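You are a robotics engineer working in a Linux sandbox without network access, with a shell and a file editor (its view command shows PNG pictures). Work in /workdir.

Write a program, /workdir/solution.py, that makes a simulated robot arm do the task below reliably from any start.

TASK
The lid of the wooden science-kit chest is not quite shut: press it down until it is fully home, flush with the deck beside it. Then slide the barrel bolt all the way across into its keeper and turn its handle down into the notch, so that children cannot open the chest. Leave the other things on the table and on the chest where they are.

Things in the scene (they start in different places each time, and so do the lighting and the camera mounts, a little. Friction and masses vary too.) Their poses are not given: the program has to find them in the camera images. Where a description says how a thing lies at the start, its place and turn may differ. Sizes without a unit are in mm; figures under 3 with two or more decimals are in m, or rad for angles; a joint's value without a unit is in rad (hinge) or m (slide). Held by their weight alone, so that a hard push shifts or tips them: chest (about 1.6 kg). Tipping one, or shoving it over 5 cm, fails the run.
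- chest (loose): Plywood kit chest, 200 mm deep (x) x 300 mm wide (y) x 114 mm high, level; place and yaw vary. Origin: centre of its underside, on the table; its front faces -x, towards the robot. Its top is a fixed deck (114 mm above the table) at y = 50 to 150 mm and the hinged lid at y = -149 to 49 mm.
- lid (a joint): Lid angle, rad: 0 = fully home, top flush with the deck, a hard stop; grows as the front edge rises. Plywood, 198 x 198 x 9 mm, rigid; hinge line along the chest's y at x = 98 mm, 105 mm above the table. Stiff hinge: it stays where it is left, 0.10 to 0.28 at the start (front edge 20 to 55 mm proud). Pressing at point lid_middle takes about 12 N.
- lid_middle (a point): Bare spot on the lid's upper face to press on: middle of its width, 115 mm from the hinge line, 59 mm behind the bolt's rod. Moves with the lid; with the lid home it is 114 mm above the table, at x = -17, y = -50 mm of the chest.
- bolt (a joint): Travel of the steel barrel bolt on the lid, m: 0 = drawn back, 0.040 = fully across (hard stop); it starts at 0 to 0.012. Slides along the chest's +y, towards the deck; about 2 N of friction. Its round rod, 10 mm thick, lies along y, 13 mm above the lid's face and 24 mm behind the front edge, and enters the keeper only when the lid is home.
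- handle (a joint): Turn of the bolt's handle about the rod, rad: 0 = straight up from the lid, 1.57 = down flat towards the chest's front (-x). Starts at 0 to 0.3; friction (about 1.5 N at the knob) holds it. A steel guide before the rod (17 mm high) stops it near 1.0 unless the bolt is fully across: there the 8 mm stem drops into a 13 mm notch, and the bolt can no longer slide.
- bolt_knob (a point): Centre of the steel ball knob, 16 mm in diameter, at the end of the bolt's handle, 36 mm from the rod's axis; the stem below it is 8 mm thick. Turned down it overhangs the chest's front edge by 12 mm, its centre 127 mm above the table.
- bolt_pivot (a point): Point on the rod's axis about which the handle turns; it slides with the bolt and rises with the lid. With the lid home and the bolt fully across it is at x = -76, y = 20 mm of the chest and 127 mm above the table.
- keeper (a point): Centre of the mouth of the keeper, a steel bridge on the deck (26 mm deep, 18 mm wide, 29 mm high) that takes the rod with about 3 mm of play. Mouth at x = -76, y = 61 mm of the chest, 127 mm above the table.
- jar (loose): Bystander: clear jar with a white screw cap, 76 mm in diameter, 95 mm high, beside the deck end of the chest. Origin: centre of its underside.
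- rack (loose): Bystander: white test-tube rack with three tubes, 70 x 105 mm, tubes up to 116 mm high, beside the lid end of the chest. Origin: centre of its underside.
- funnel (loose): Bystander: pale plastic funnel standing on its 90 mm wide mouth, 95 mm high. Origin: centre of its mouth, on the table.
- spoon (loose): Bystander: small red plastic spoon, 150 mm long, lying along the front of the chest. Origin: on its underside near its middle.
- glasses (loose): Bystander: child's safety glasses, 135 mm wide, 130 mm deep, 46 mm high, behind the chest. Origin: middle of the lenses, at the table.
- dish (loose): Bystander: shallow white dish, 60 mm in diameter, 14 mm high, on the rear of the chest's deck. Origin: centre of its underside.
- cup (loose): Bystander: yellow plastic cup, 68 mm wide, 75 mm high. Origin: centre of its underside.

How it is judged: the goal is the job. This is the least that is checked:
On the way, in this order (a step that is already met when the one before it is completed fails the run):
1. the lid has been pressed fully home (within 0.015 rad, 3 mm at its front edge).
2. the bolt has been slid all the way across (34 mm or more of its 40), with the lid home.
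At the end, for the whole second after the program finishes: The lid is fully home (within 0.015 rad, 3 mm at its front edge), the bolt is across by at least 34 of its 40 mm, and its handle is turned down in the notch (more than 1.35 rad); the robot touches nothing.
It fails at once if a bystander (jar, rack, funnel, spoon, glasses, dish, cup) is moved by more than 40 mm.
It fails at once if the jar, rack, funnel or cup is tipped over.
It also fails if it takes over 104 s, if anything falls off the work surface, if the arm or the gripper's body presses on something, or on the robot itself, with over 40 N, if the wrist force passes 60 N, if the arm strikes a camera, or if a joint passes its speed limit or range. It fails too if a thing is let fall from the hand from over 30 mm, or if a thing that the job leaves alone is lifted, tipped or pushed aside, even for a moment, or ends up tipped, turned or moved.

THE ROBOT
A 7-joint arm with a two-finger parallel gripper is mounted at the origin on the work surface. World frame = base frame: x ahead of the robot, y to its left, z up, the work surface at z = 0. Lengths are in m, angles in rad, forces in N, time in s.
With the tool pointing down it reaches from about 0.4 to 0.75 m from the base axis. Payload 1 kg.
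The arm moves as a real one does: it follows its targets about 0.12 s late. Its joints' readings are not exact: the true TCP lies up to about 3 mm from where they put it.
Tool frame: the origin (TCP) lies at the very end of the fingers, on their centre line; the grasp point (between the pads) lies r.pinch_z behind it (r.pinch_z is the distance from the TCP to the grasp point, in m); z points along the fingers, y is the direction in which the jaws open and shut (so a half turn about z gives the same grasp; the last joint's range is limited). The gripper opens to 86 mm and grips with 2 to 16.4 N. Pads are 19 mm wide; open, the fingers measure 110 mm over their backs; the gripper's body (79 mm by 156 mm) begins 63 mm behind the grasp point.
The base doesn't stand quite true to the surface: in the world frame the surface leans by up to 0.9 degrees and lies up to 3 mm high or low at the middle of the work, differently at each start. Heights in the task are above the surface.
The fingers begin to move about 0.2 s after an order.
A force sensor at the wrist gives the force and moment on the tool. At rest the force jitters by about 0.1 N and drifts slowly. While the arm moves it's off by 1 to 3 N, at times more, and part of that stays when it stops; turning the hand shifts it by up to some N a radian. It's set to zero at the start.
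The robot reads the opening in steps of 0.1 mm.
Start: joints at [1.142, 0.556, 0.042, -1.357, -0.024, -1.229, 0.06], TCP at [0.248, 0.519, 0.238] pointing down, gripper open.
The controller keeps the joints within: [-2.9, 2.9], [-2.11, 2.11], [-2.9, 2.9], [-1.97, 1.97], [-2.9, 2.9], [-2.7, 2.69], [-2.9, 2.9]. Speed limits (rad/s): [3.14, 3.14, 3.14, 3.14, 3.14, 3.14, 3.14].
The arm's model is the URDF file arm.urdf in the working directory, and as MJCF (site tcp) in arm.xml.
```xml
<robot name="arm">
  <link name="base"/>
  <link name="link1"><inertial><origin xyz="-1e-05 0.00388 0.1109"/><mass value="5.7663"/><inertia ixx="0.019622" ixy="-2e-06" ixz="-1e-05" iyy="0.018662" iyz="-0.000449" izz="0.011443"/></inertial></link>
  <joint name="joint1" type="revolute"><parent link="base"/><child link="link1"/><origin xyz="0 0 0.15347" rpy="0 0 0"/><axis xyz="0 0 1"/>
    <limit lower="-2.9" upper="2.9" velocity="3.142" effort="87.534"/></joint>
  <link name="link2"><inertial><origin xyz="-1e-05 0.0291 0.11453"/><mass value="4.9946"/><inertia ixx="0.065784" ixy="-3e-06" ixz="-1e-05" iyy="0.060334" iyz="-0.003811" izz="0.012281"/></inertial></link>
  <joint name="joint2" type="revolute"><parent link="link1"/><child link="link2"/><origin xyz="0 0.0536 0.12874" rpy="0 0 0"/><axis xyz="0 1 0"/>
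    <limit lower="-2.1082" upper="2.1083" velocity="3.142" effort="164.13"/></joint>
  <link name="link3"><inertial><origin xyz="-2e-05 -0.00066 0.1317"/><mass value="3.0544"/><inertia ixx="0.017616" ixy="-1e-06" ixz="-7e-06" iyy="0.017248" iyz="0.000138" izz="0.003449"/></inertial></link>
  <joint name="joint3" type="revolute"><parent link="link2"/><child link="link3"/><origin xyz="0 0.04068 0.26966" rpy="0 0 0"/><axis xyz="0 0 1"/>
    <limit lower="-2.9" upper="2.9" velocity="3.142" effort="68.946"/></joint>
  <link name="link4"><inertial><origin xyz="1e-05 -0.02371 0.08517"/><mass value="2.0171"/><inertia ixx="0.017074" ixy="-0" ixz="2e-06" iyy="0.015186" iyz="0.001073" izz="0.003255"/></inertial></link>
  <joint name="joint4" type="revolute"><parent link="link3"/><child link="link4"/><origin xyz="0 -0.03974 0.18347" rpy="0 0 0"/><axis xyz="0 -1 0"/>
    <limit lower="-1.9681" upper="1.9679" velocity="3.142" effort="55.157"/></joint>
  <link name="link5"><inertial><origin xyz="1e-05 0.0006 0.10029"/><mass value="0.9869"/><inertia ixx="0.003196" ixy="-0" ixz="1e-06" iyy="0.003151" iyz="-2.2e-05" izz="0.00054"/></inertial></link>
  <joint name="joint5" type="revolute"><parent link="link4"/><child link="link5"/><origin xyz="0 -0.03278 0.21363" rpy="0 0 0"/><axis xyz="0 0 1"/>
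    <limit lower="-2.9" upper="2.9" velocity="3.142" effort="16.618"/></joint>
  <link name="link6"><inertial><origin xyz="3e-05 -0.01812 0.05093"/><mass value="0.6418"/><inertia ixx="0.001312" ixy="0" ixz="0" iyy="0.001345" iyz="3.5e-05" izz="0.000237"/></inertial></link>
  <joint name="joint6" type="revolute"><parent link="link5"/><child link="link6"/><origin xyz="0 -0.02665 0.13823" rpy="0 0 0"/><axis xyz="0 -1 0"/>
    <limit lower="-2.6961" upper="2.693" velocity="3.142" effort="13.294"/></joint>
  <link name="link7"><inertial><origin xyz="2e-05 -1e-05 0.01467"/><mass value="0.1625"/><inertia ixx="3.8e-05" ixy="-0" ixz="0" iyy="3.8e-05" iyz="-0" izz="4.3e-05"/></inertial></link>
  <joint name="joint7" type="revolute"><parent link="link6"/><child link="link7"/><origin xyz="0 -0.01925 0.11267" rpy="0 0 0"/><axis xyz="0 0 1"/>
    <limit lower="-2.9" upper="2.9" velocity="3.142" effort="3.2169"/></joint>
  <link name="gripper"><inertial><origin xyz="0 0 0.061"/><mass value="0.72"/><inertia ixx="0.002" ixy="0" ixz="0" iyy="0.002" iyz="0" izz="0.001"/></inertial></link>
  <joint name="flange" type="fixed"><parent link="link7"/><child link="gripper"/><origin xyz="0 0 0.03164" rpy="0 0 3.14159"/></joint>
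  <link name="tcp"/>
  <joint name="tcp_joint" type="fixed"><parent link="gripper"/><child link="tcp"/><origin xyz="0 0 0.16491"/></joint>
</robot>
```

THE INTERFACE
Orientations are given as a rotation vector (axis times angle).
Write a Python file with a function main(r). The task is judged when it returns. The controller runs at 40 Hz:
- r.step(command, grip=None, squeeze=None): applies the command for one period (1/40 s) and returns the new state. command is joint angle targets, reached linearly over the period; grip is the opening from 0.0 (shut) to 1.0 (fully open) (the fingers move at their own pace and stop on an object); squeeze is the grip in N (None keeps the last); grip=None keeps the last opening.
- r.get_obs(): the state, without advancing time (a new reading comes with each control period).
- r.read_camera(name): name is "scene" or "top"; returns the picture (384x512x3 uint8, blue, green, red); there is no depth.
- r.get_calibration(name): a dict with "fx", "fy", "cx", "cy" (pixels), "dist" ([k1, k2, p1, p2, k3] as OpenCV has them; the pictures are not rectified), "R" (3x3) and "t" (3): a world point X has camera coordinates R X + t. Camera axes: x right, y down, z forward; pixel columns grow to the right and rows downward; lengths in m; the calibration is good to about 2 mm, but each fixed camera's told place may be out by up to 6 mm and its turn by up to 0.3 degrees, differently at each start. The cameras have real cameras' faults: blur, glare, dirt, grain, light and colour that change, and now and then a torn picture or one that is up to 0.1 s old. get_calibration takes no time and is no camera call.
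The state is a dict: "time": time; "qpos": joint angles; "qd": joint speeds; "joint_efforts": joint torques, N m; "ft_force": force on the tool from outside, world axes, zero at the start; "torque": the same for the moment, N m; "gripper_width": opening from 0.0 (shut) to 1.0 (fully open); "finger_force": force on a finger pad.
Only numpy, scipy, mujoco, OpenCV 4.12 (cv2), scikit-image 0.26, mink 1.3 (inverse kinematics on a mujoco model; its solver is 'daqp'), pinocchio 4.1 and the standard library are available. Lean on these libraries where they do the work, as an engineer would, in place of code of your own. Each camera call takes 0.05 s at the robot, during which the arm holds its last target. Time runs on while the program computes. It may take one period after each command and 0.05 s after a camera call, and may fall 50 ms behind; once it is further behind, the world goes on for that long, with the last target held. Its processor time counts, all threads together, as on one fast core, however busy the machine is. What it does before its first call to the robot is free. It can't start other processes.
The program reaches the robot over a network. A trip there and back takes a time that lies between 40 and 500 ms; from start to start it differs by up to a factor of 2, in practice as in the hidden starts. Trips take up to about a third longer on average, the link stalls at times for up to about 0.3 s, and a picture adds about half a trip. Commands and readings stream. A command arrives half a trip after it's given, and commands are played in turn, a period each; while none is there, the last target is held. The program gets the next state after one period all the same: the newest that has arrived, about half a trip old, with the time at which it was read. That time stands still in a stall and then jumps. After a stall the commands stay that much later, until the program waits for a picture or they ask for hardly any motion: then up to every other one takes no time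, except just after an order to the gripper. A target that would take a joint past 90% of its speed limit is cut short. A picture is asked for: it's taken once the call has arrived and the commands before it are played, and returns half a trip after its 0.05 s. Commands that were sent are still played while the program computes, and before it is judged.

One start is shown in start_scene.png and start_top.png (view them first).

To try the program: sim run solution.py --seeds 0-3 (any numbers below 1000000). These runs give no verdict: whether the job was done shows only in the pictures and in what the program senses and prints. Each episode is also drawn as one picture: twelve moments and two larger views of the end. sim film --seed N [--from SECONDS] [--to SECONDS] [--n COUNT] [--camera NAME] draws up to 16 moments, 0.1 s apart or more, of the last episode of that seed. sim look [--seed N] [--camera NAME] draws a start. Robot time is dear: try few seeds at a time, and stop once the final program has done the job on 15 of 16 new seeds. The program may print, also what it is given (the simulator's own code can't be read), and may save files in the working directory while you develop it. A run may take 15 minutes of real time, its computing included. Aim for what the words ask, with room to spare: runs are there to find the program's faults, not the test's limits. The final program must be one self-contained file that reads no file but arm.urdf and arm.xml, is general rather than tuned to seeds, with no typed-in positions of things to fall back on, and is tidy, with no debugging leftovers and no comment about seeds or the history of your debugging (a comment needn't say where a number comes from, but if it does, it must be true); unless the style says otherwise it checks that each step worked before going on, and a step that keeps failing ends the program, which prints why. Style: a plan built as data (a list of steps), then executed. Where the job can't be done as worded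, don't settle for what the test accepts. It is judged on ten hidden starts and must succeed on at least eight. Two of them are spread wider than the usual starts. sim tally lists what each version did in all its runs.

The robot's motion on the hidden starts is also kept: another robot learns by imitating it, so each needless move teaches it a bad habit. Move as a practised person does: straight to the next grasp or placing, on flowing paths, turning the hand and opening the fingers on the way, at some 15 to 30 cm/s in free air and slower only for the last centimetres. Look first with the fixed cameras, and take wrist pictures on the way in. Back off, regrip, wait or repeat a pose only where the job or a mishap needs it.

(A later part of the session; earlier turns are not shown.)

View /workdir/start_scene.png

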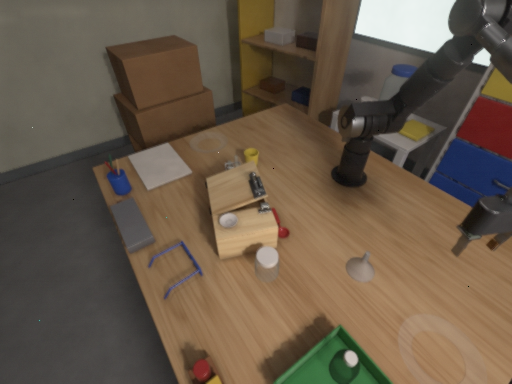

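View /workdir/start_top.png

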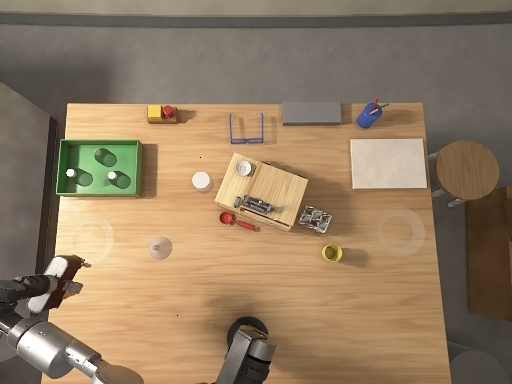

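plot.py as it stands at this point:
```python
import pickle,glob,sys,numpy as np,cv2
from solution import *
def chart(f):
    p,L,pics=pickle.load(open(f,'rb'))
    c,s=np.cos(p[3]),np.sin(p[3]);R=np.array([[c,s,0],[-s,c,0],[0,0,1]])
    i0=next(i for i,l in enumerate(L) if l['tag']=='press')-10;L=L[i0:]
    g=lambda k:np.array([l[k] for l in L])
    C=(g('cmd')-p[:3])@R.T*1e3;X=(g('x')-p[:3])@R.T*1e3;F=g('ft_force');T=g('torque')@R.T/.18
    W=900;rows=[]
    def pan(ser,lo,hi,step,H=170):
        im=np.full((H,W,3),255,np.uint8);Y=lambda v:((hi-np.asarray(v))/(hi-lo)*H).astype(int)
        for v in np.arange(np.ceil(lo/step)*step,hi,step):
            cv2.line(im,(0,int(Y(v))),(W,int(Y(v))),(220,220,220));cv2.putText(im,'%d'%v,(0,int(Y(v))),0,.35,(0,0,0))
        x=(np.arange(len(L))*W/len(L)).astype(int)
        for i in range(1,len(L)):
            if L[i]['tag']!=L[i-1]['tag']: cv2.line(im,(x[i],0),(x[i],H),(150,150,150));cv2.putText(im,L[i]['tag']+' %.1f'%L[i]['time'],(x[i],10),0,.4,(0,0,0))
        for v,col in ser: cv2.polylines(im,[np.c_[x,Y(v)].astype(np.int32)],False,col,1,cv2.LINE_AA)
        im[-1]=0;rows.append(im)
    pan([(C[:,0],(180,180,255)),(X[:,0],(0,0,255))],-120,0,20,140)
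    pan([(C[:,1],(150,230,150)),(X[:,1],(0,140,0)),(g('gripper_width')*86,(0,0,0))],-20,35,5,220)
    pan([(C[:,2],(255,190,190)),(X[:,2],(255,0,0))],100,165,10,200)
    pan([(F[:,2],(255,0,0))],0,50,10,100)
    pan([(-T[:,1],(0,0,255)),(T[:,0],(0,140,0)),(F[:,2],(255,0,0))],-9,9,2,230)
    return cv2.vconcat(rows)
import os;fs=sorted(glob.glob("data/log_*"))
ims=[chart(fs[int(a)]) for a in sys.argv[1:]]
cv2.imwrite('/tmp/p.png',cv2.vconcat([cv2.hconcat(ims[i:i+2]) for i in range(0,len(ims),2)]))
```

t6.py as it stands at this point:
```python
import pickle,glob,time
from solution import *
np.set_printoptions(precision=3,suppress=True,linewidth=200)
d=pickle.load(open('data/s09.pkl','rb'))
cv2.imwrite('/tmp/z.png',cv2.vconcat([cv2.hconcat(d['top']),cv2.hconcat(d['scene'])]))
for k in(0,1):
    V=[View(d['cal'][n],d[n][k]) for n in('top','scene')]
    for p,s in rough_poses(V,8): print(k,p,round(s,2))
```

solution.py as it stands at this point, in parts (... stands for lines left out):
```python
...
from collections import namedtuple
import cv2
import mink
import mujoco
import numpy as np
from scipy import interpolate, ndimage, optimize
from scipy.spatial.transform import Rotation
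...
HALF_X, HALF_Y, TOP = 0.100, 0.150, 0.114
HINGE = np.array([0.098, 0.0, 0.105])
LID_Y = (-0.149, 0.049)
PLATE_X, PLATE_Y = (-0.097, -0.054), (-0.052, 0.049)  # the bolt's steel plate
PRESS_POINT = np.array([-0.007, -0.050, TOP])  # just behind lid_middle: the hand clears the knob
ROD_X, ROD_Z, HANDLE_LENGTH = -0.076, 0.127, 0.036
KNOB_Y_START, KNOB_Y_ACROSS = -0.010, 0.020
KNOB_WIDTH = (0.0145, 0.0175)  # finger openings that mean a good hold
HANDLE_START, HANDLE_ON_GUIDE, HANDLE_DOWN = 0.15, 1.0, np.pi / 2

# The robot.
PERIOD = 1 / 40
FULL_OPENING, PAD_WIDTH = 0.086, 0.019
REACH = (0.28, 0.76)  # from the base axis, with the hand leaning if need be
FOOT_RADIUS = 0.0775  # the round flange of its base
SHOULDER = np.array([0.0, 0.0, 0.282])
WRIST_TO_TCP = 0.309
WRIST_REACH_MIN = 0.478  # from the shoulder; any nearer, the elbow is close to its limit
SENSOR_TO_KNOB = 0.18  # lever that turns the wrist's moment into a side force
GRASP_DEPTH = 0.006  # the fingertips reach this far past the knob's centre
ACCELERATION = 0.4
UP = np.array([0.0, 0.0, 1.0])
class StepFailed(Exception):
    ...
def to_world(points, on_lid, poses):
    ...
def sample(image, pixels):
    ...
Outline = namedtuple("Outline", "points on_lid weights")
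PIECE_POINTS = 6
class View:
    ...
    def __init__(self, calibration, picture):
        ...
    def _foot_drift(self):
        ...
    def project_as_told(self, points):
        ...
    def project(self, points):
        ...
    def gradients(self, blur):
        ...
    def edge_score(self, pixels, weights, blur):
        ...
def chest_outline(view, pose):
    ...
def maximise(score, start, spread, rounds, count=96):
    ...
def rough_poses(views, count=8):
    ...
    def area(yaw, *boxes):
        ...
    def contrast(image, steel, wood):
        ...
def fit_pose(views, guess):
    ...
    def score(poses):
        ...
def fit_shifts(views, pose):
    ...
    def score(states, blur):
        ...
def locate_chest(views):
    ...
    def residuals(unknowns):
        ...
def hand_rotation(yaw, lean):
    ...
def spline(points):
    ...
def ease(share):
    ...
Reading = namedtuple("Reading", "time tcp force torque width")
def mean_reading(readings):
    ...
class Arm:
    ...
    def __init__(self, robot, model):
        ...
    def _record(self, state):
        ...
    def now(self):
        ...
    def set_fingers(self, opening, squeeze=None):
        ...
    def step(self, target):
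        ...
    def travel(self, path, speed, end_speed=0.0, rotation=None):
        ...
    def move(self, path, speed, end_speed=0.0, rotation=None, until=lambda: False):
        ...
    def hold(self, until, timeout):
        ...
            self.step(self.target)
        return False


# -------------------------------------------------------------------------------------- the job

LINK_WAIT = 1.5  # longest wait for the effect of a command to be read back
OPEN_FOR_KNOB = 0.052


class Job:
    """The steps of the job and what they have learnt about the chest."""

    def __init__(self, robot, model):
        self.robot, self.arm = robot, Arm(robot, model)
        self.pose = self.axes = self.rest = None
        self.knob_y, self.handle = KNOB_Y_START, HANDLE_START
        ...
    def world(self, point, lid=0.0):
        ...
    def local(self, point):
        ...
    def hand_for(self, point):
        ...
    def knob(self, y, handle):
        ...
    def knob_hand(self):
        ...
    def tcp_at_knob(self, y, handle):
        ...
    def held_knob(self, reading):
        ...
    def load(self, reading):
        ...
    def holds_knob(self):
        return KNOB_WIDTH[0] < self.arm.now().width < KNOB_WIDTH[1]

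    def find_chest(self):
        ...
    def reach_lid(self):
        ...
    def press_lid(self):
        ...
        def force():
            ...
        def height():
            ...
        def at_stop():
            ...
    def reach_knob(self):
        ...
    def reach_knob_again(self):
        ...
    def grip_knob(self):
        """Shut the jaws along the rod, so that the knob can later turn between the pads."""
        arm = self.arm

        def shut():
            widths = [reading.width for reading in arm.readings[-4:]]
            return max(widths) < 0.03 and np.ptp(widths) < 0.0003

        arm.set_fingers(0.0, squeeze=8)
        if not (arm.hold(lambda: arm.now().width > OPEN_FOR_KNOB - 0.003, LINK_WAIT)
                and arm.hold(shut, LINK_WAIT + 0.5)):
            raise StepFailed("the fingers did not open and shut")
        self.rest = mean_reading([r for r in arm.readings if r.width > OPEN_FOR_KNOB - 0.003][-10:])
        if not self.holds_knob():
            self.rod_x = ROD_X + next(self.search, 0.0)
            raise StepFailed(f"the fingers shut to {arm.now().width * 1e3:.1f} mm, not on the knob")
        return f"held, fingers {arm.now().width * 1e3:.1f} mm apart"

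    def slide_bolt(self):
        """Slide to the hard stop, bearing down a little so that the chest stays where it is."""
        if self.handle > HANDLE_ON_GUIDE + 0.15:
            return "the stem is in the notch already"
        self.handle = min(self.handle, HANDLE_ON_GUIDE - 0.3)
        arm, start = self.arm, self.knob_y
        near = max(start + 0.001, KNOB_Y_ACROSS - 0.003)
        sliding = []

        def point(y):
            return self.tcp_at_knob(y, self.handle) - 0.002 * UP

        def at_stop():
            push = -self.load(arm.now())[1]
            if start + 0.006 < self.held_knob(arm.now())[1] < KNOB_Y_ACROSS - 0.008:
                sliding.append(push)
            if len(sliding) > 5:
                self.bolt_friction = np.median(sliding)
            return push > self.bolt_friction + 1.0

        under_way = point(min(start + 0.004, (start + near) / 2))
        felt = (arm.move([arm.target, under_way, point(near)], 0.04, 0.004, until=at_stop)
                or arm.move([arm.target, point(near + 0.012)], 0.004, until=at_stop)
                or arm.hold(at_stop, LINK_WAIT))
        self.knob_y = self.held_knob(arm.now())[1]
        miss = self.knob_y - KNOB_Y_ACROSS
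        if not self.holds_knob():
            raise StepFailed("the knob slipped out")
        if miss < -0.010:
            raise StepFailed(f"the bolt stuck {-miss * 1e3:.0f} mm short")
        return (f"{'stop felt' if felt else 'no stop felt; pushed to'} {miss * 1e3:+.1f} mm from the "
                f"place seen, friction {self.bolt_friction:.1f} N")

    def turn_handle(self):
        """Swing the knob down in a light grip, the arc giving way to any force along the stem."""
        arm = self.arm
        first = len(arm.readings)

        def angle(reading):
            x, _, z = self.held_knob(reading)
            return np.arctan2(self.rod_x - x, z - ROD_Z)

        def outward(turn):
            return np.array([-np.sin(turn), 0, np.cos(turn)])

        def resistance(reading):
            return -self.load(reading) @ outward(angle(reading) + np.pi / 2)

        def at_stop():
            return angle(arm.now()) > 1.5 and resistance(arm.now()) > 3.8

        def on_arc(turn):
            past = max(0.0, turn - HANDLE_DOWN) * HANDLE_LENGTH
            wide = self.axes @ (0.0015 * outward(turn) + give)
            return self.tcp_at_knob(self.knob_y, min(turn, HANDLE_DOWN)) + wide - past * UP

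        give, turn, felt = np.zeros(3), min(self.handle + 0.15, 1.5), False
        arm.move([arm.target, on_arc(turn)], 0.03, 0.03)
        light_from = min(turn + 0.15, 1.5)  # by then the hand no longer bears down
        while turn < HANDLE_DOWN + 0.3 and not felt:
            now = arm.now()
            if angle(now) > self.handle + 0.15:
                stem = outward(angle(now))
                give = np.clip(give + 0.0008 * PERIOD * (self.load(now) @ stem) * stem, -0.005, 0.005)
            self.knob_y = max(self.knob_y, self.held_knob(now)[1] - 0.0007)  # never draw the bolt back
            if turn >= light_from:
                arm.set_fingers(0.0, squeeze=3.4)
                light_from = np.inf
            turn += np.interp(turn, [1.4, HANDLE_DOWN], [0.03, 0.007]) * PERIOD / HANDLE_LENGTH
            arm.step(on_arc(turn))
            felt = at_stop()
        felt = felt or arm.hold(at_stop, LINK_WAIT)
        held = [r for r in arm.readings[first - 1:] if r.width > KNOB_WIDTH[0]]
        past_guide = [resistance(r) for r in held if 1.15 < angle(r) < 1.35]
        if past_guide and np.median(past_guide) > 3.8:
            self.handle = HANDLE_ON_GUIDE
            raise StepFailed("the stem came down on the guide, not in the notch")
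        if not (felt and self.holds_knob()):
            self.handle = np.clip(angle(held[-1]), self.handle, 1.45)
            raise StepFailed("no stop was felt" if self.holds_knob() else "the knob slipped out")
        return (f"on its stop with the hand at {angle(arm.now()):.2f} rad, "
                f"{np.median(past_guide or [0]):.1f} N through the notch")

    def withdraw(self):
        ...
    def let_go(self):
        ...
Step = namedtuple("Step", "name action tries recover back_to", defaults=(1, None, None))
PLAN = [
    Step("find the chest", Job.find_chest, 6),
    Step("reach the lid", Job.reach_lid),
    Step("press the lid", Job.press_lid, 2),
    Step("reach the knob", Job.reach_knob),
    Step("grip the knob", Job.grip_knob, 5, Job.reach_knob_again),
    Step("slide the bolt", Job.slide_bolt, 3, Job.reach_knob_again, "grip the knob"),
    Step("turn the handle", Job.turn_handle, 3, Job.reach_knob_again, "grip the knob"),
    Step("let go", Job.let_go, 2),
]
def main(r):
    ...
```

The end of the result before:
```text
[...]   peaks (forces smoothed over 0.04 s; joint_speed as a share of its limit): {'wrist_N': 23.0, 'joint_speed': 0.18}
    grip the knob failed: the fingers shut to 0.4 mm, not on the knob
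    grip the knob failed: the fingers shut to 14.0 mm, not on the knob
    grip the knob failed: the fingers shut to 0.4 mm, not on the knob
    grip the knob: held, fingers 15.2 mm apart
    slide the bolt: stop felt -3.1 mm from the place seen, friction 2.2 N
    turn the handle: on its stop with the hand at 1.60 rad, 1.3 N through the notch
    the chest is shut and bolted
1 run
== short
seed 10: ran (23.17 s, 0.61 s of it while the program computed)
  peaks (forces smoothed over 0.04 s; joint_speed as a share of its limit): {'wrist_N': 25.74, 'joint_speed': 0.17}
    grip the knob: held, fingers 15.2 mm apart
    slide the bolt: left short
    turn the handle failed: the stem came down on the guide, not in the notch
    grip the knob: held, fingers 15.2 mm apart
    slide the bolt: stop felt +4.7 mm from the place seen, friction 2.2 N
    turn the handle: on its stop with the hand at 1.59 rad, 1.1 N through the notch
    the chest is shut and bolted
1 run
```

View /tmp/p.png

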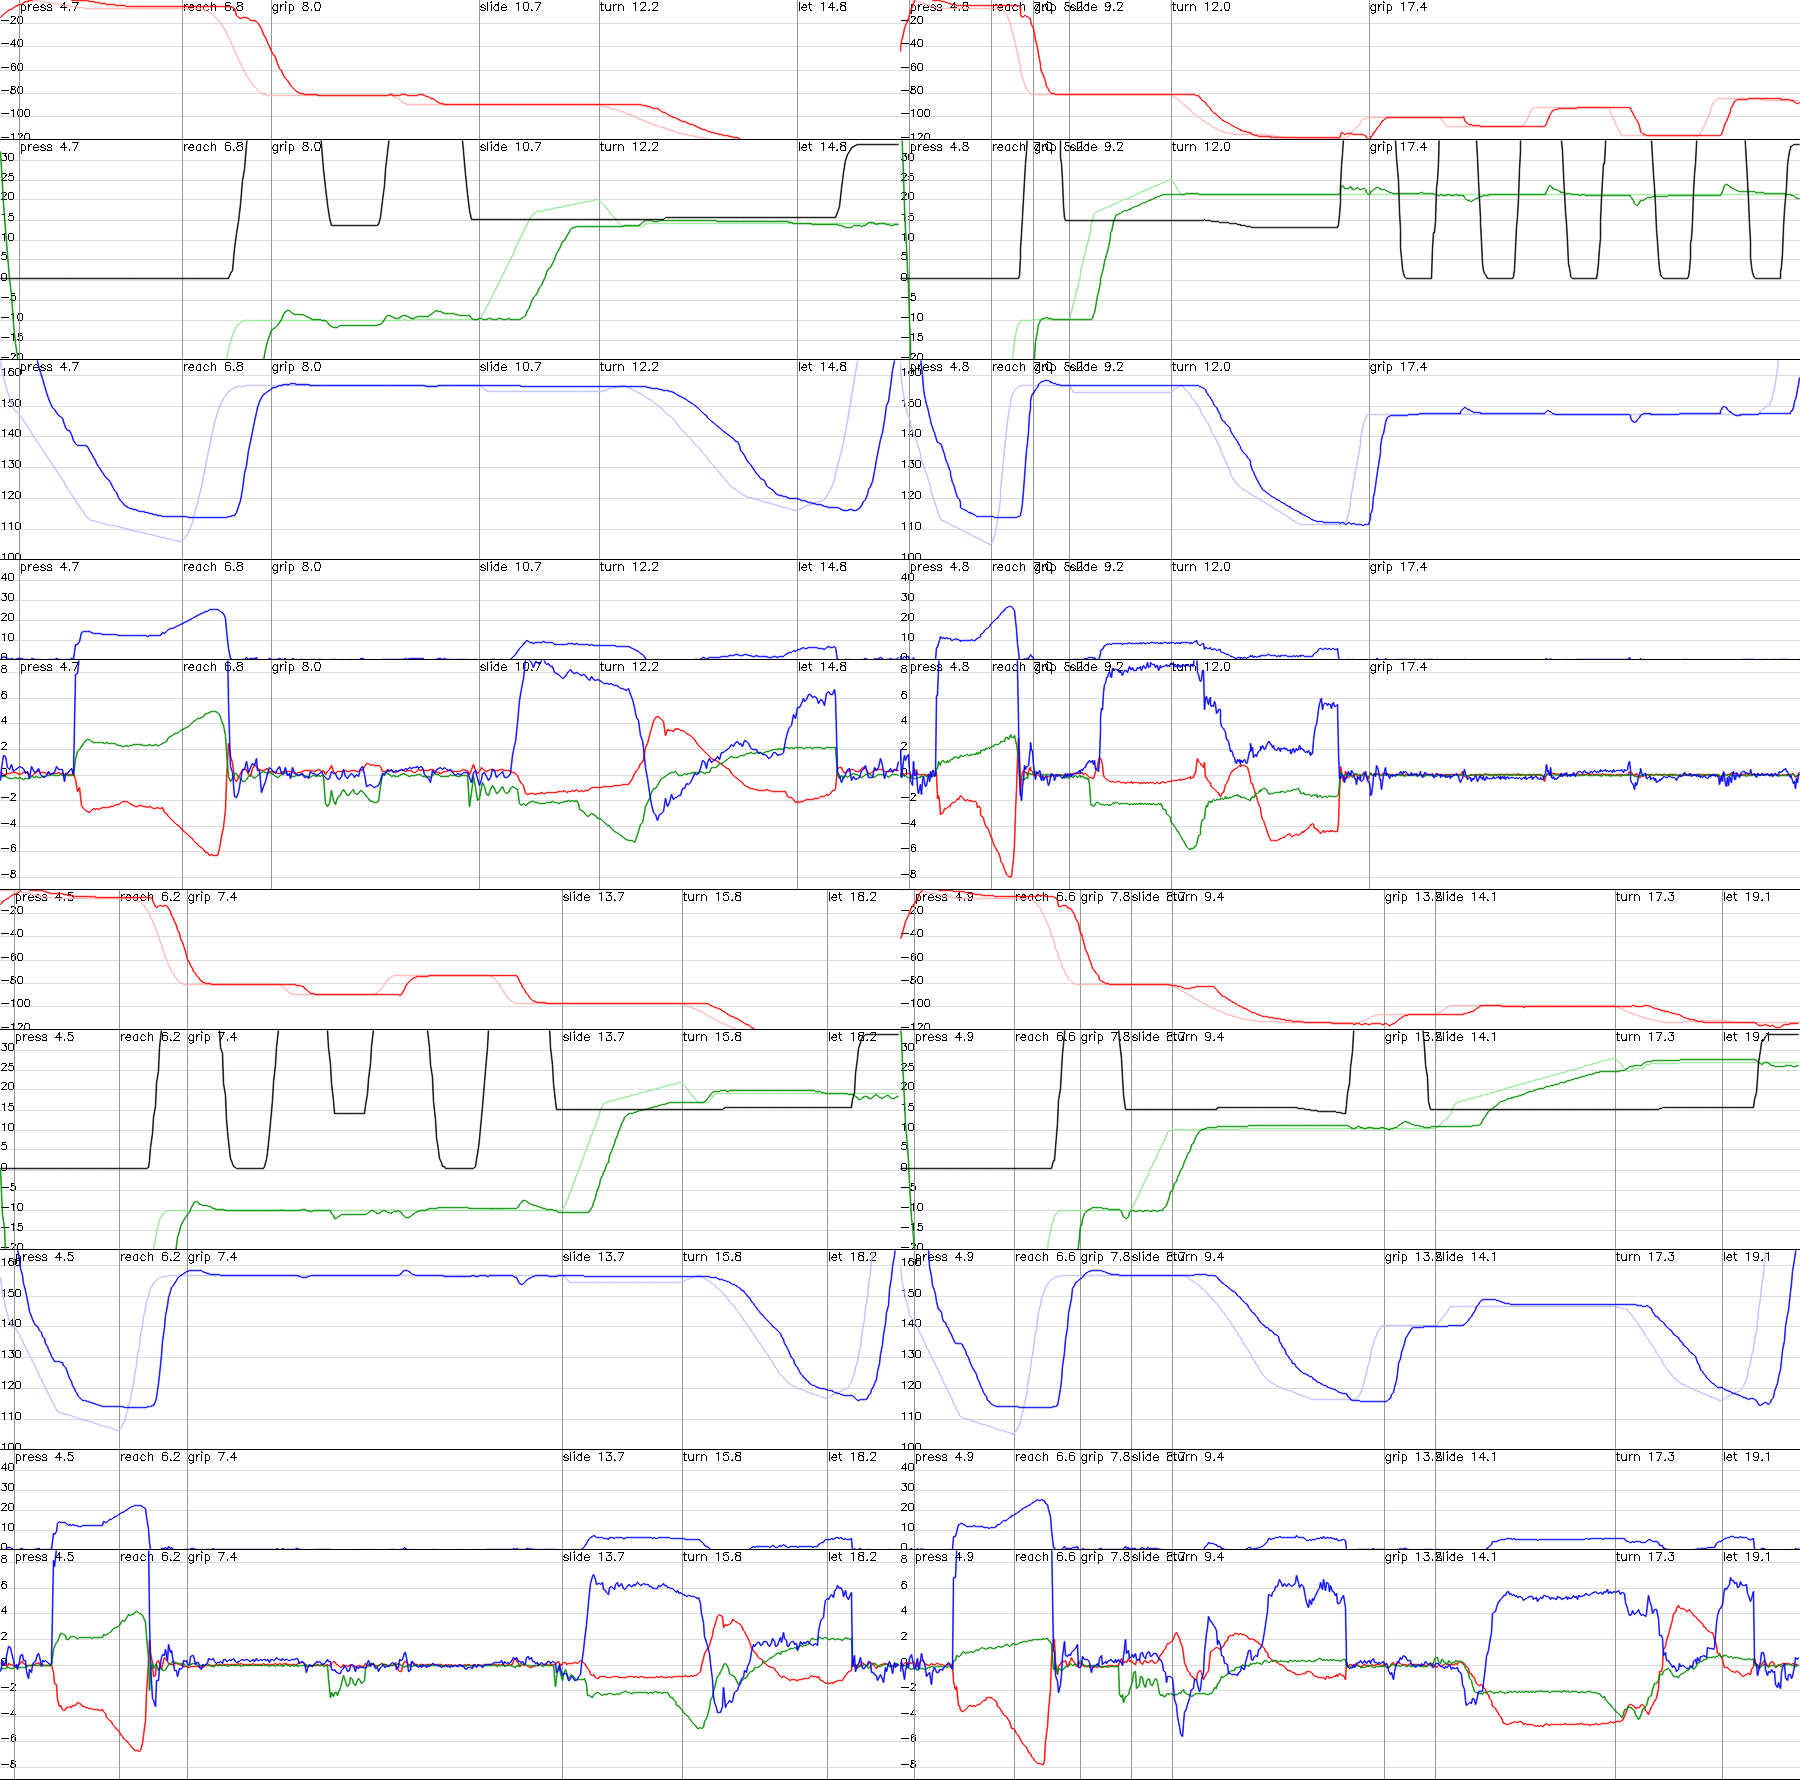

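```bash
cd /workdir; python - <<'E'
s=open('solution.py').read()
def rep(a,b,n=1):
    global s
    assert s.count(a)==n,a
    s=s.replace(a,b)
rep("KNOB_WIDTH = (0.0145, 0.0175)  # finger openings that mean a good hold\n","")
rep("OPEN_FOR_KNOB = 0.052\n","""OPEN_FOR_KNOB = 0.052
GOOD_GRIP = (0.0145, 0.0175)  # openings with the knob squarely between the pads
STILL_HELD = 0.010  # the pads' edges can carry it at smaller openings
""")
rep("return KNOB_WIDTH[0] < self.arm.now().width < KNOB_WIDTH[1]","return self.arm.now().width > STILL_HELD")
rep("""        if not self.holds_knob():
            self.rod_x""","""        if not GOOD_GRIP[0] < arm.now().width < GOOD_GRIP[1]:
            self.rod_x""")
rep("r.width > KNOB_WIDTH[0]","r.width > STILL_HELD")
rep("        sliding = []\n","        bear_down = 0.002 if self.handle < 0.4 else 0.0  # a leaning handle would only turn\n        sliding = []\n")
rep("self.handle) - 0.002 * UP","self.handle) - bear_down * UP")
open('solution.py','w').write(s)
E
inj(){ cat solution.py > dev.py; echo "$1" >> dev.py; cat wrap_tail.py >> dev.py; echo "== $3"; sim run dev.py --seeds $2 | grep -v 'reach the\|let go\|drawn\|find the\|printed\|press the'; }
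off(){ echo "
_f=Job.find_chest
def _g(j):
    o=_f(j); j.pose[:3]+=j.axes@np.array([$1,$2,0]); return o
PLAN[0]=PLAN[0]._replace(action=_g)"; }
inj "$(off -0.006 -0.005)" 2 "x-6 y-5"
inj "
_s=Job.slide_bolt; _n=[0]
def _g(j):
    _n[0]+=1
    if _n[0]>1: return _s(j)
    j.knob_y=0.010; j.bolt_friction=2.2; j.arm.move([j.arm.target,j.tcp_at_knob(j.knob_y,j.handle)],.03); return 'left short'
PLAN[5]=PLAN[5]._replace(action=_g)" 10 short; inj "" 7,14 plain
cat > ba.py <<'E'
import pickle,glob,numpy as np,cv2
from solution import *
np.set_printoptions(precision=1,suppress=True)
rows=[]
for f in sorted(glob.glob('data/log_*'))[-12:]:
    p,L,pics=pickle.load(open(f,'rb'))
    if not np.isfinite(p).all(): continue
    A=View(*pics[1][1:]);B=View(*pics[-2][1:]);B.drift=A.drift
    def fit(v,lid):
        g=np.r_[p[:4],lid];o=chest_outline(v,g)
        k=np.repeat(o.on_lid[::6]==0,6);pts=o.points[k];w=o.weights[k[::6]]
        sc=lambda Z:v.edge_score(v.project(to_world(pts,0,np.c_[Z[:,:2],np.full(len(Z),p[2]),Z[:,2],0*Z[:,0]])),w,.8)
        return maximise(sc,p[[0,1,3]],[.003,.003,.015],14)[0]
    print(p[:2]*1e3,'chest moved mm, mrad',(fit(B,0)-fit(A,p[4]))*1e3)
    c=A.project(p[:3]+[0,0,.07]).astype(int)
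    rows.append(cv2.hconcat([cv2.resize(x[2][c[1]-60:c[1]+60,c[0]-70:c[0]+70],None,fx=3.3,fy=3.3,interpolation=cv2.INTER_CUBIC) for x in(pics[1],pics[-2])]))
rows=rows[-8:]
cv2.imwrite('/tmp/z.png',cv2.vconcat([cv2.hconcat(rows[i:i+2]) for i in range(0,8,2)]))
E
python ba.py
```

View /tmp/z.png

```text
== x-6 y-5
seed 2: ran (20.15 s, 0.61 s of it while the program computed)
  peaks (forces smoothed over 0.04 s; joint_speed as a share of its limit): {'wrist_N': 27.58, 'joint_speed': 0.17}
    grip the knob: held, fingers 14.8 mm apart
    slide the bolt: stop felt +1.4 mm from the place seen, friction 2.3 N
    turn the handle: on its stop with the hand at 1.77 rad, 1.5 N through the notch
    the chest is shut and bolted
1 run
== short
seed 10: ran (24.27 s, 0.61 s of it while the program computed)
  peaks (forces smoothed over 0.04 s; joint_speed as a share of its limit): {'wrist_N': 25.74, 'joint_speed': 0.17}
    grip the knob: held, fingers 15.2 mm apart
    slide the bolt: left short
    turn the handle failed: the stem came down on the guide, not in the notch
    grip the knob: held, fingers 15.2 mm apart
    slide the bolt: stop felt +8.6 mm from the place seen, friction 2.2 N
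    turn the handle: on its stop with the hand at 1.59 rad, 1.4 N through the notch
    the chest is shut and bolted
1 run
== plain
seed 7: ran (17.05 s, 0.57 s of it while the program computed)
  peaks (forces smoothed over 0.04 s; joint_speed as a share of its limit): {'wrist_N': 27.02, 'joint_speed': 0.22}
    grip the knob: held, fingers 15.2 mm apart
    slide the bolt: stop felt -2.5 mm from the place seen, friction 2.3 N
    turn the handle: on its stop with the hand at 1.73 rad, 1.8 N through the notch
    the chest is shut and bolted
seed 14: ran (16.32 s, 0.59 s of it while the program computed)
  peaks (forces smoothed over 0.04 s; joint_speed as a share of its limit): {'wrist_N': 24.26, 'joint_speed': 0.2}
    grip the knob: held, fingers 15.2 mm apart
    slide the bolt: stop felt -1.8 mm from the place seen, friction 2.1 N
    turn the handle: on its stop with the hand at 1.61 rad, 1.3 N through the notch
    the chest is shut and bolted
2 run
[605.9 -37.5] chest moved mm, mrad [-0.4  4.2 -6. ]
[601.1  45.1] chest moved mm, mrad [-0.3 -0.2 -2.5]
[546.3 -64.9] chest moved mm, mrad [ -3.3   2.1 -16.5]
[494.3 -37.8] chest moved mm, mrad [ 0.4  1.7 -4.4]
[552.4 -58.8] chest moved mm, mrad [-3.8  0.6 -6.8]
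[594.8  40.6] chest moved mm, mrad [-0.3 -0.3 -2.1]
[596.7 -19.9] chest moved mm, mrad [-2.2  1.2 -7.6]
[605.9 -37.5] chest moved mm, mrad [ -1.1   8.2 -36.6]
[594.8  40.6] chest moved mm, mrad [-0.3 -0.2 -2.3]
[605.9 -37.5] chest moved mm, mrad [ -0.3  10.  -44.3]
[531. -99.] chest moved mm, mrad [-0.6 -0.8 -0. ]
[509.2  20.5] chest moved mm, mrad [-0.4 -0.8 -1. ]
```

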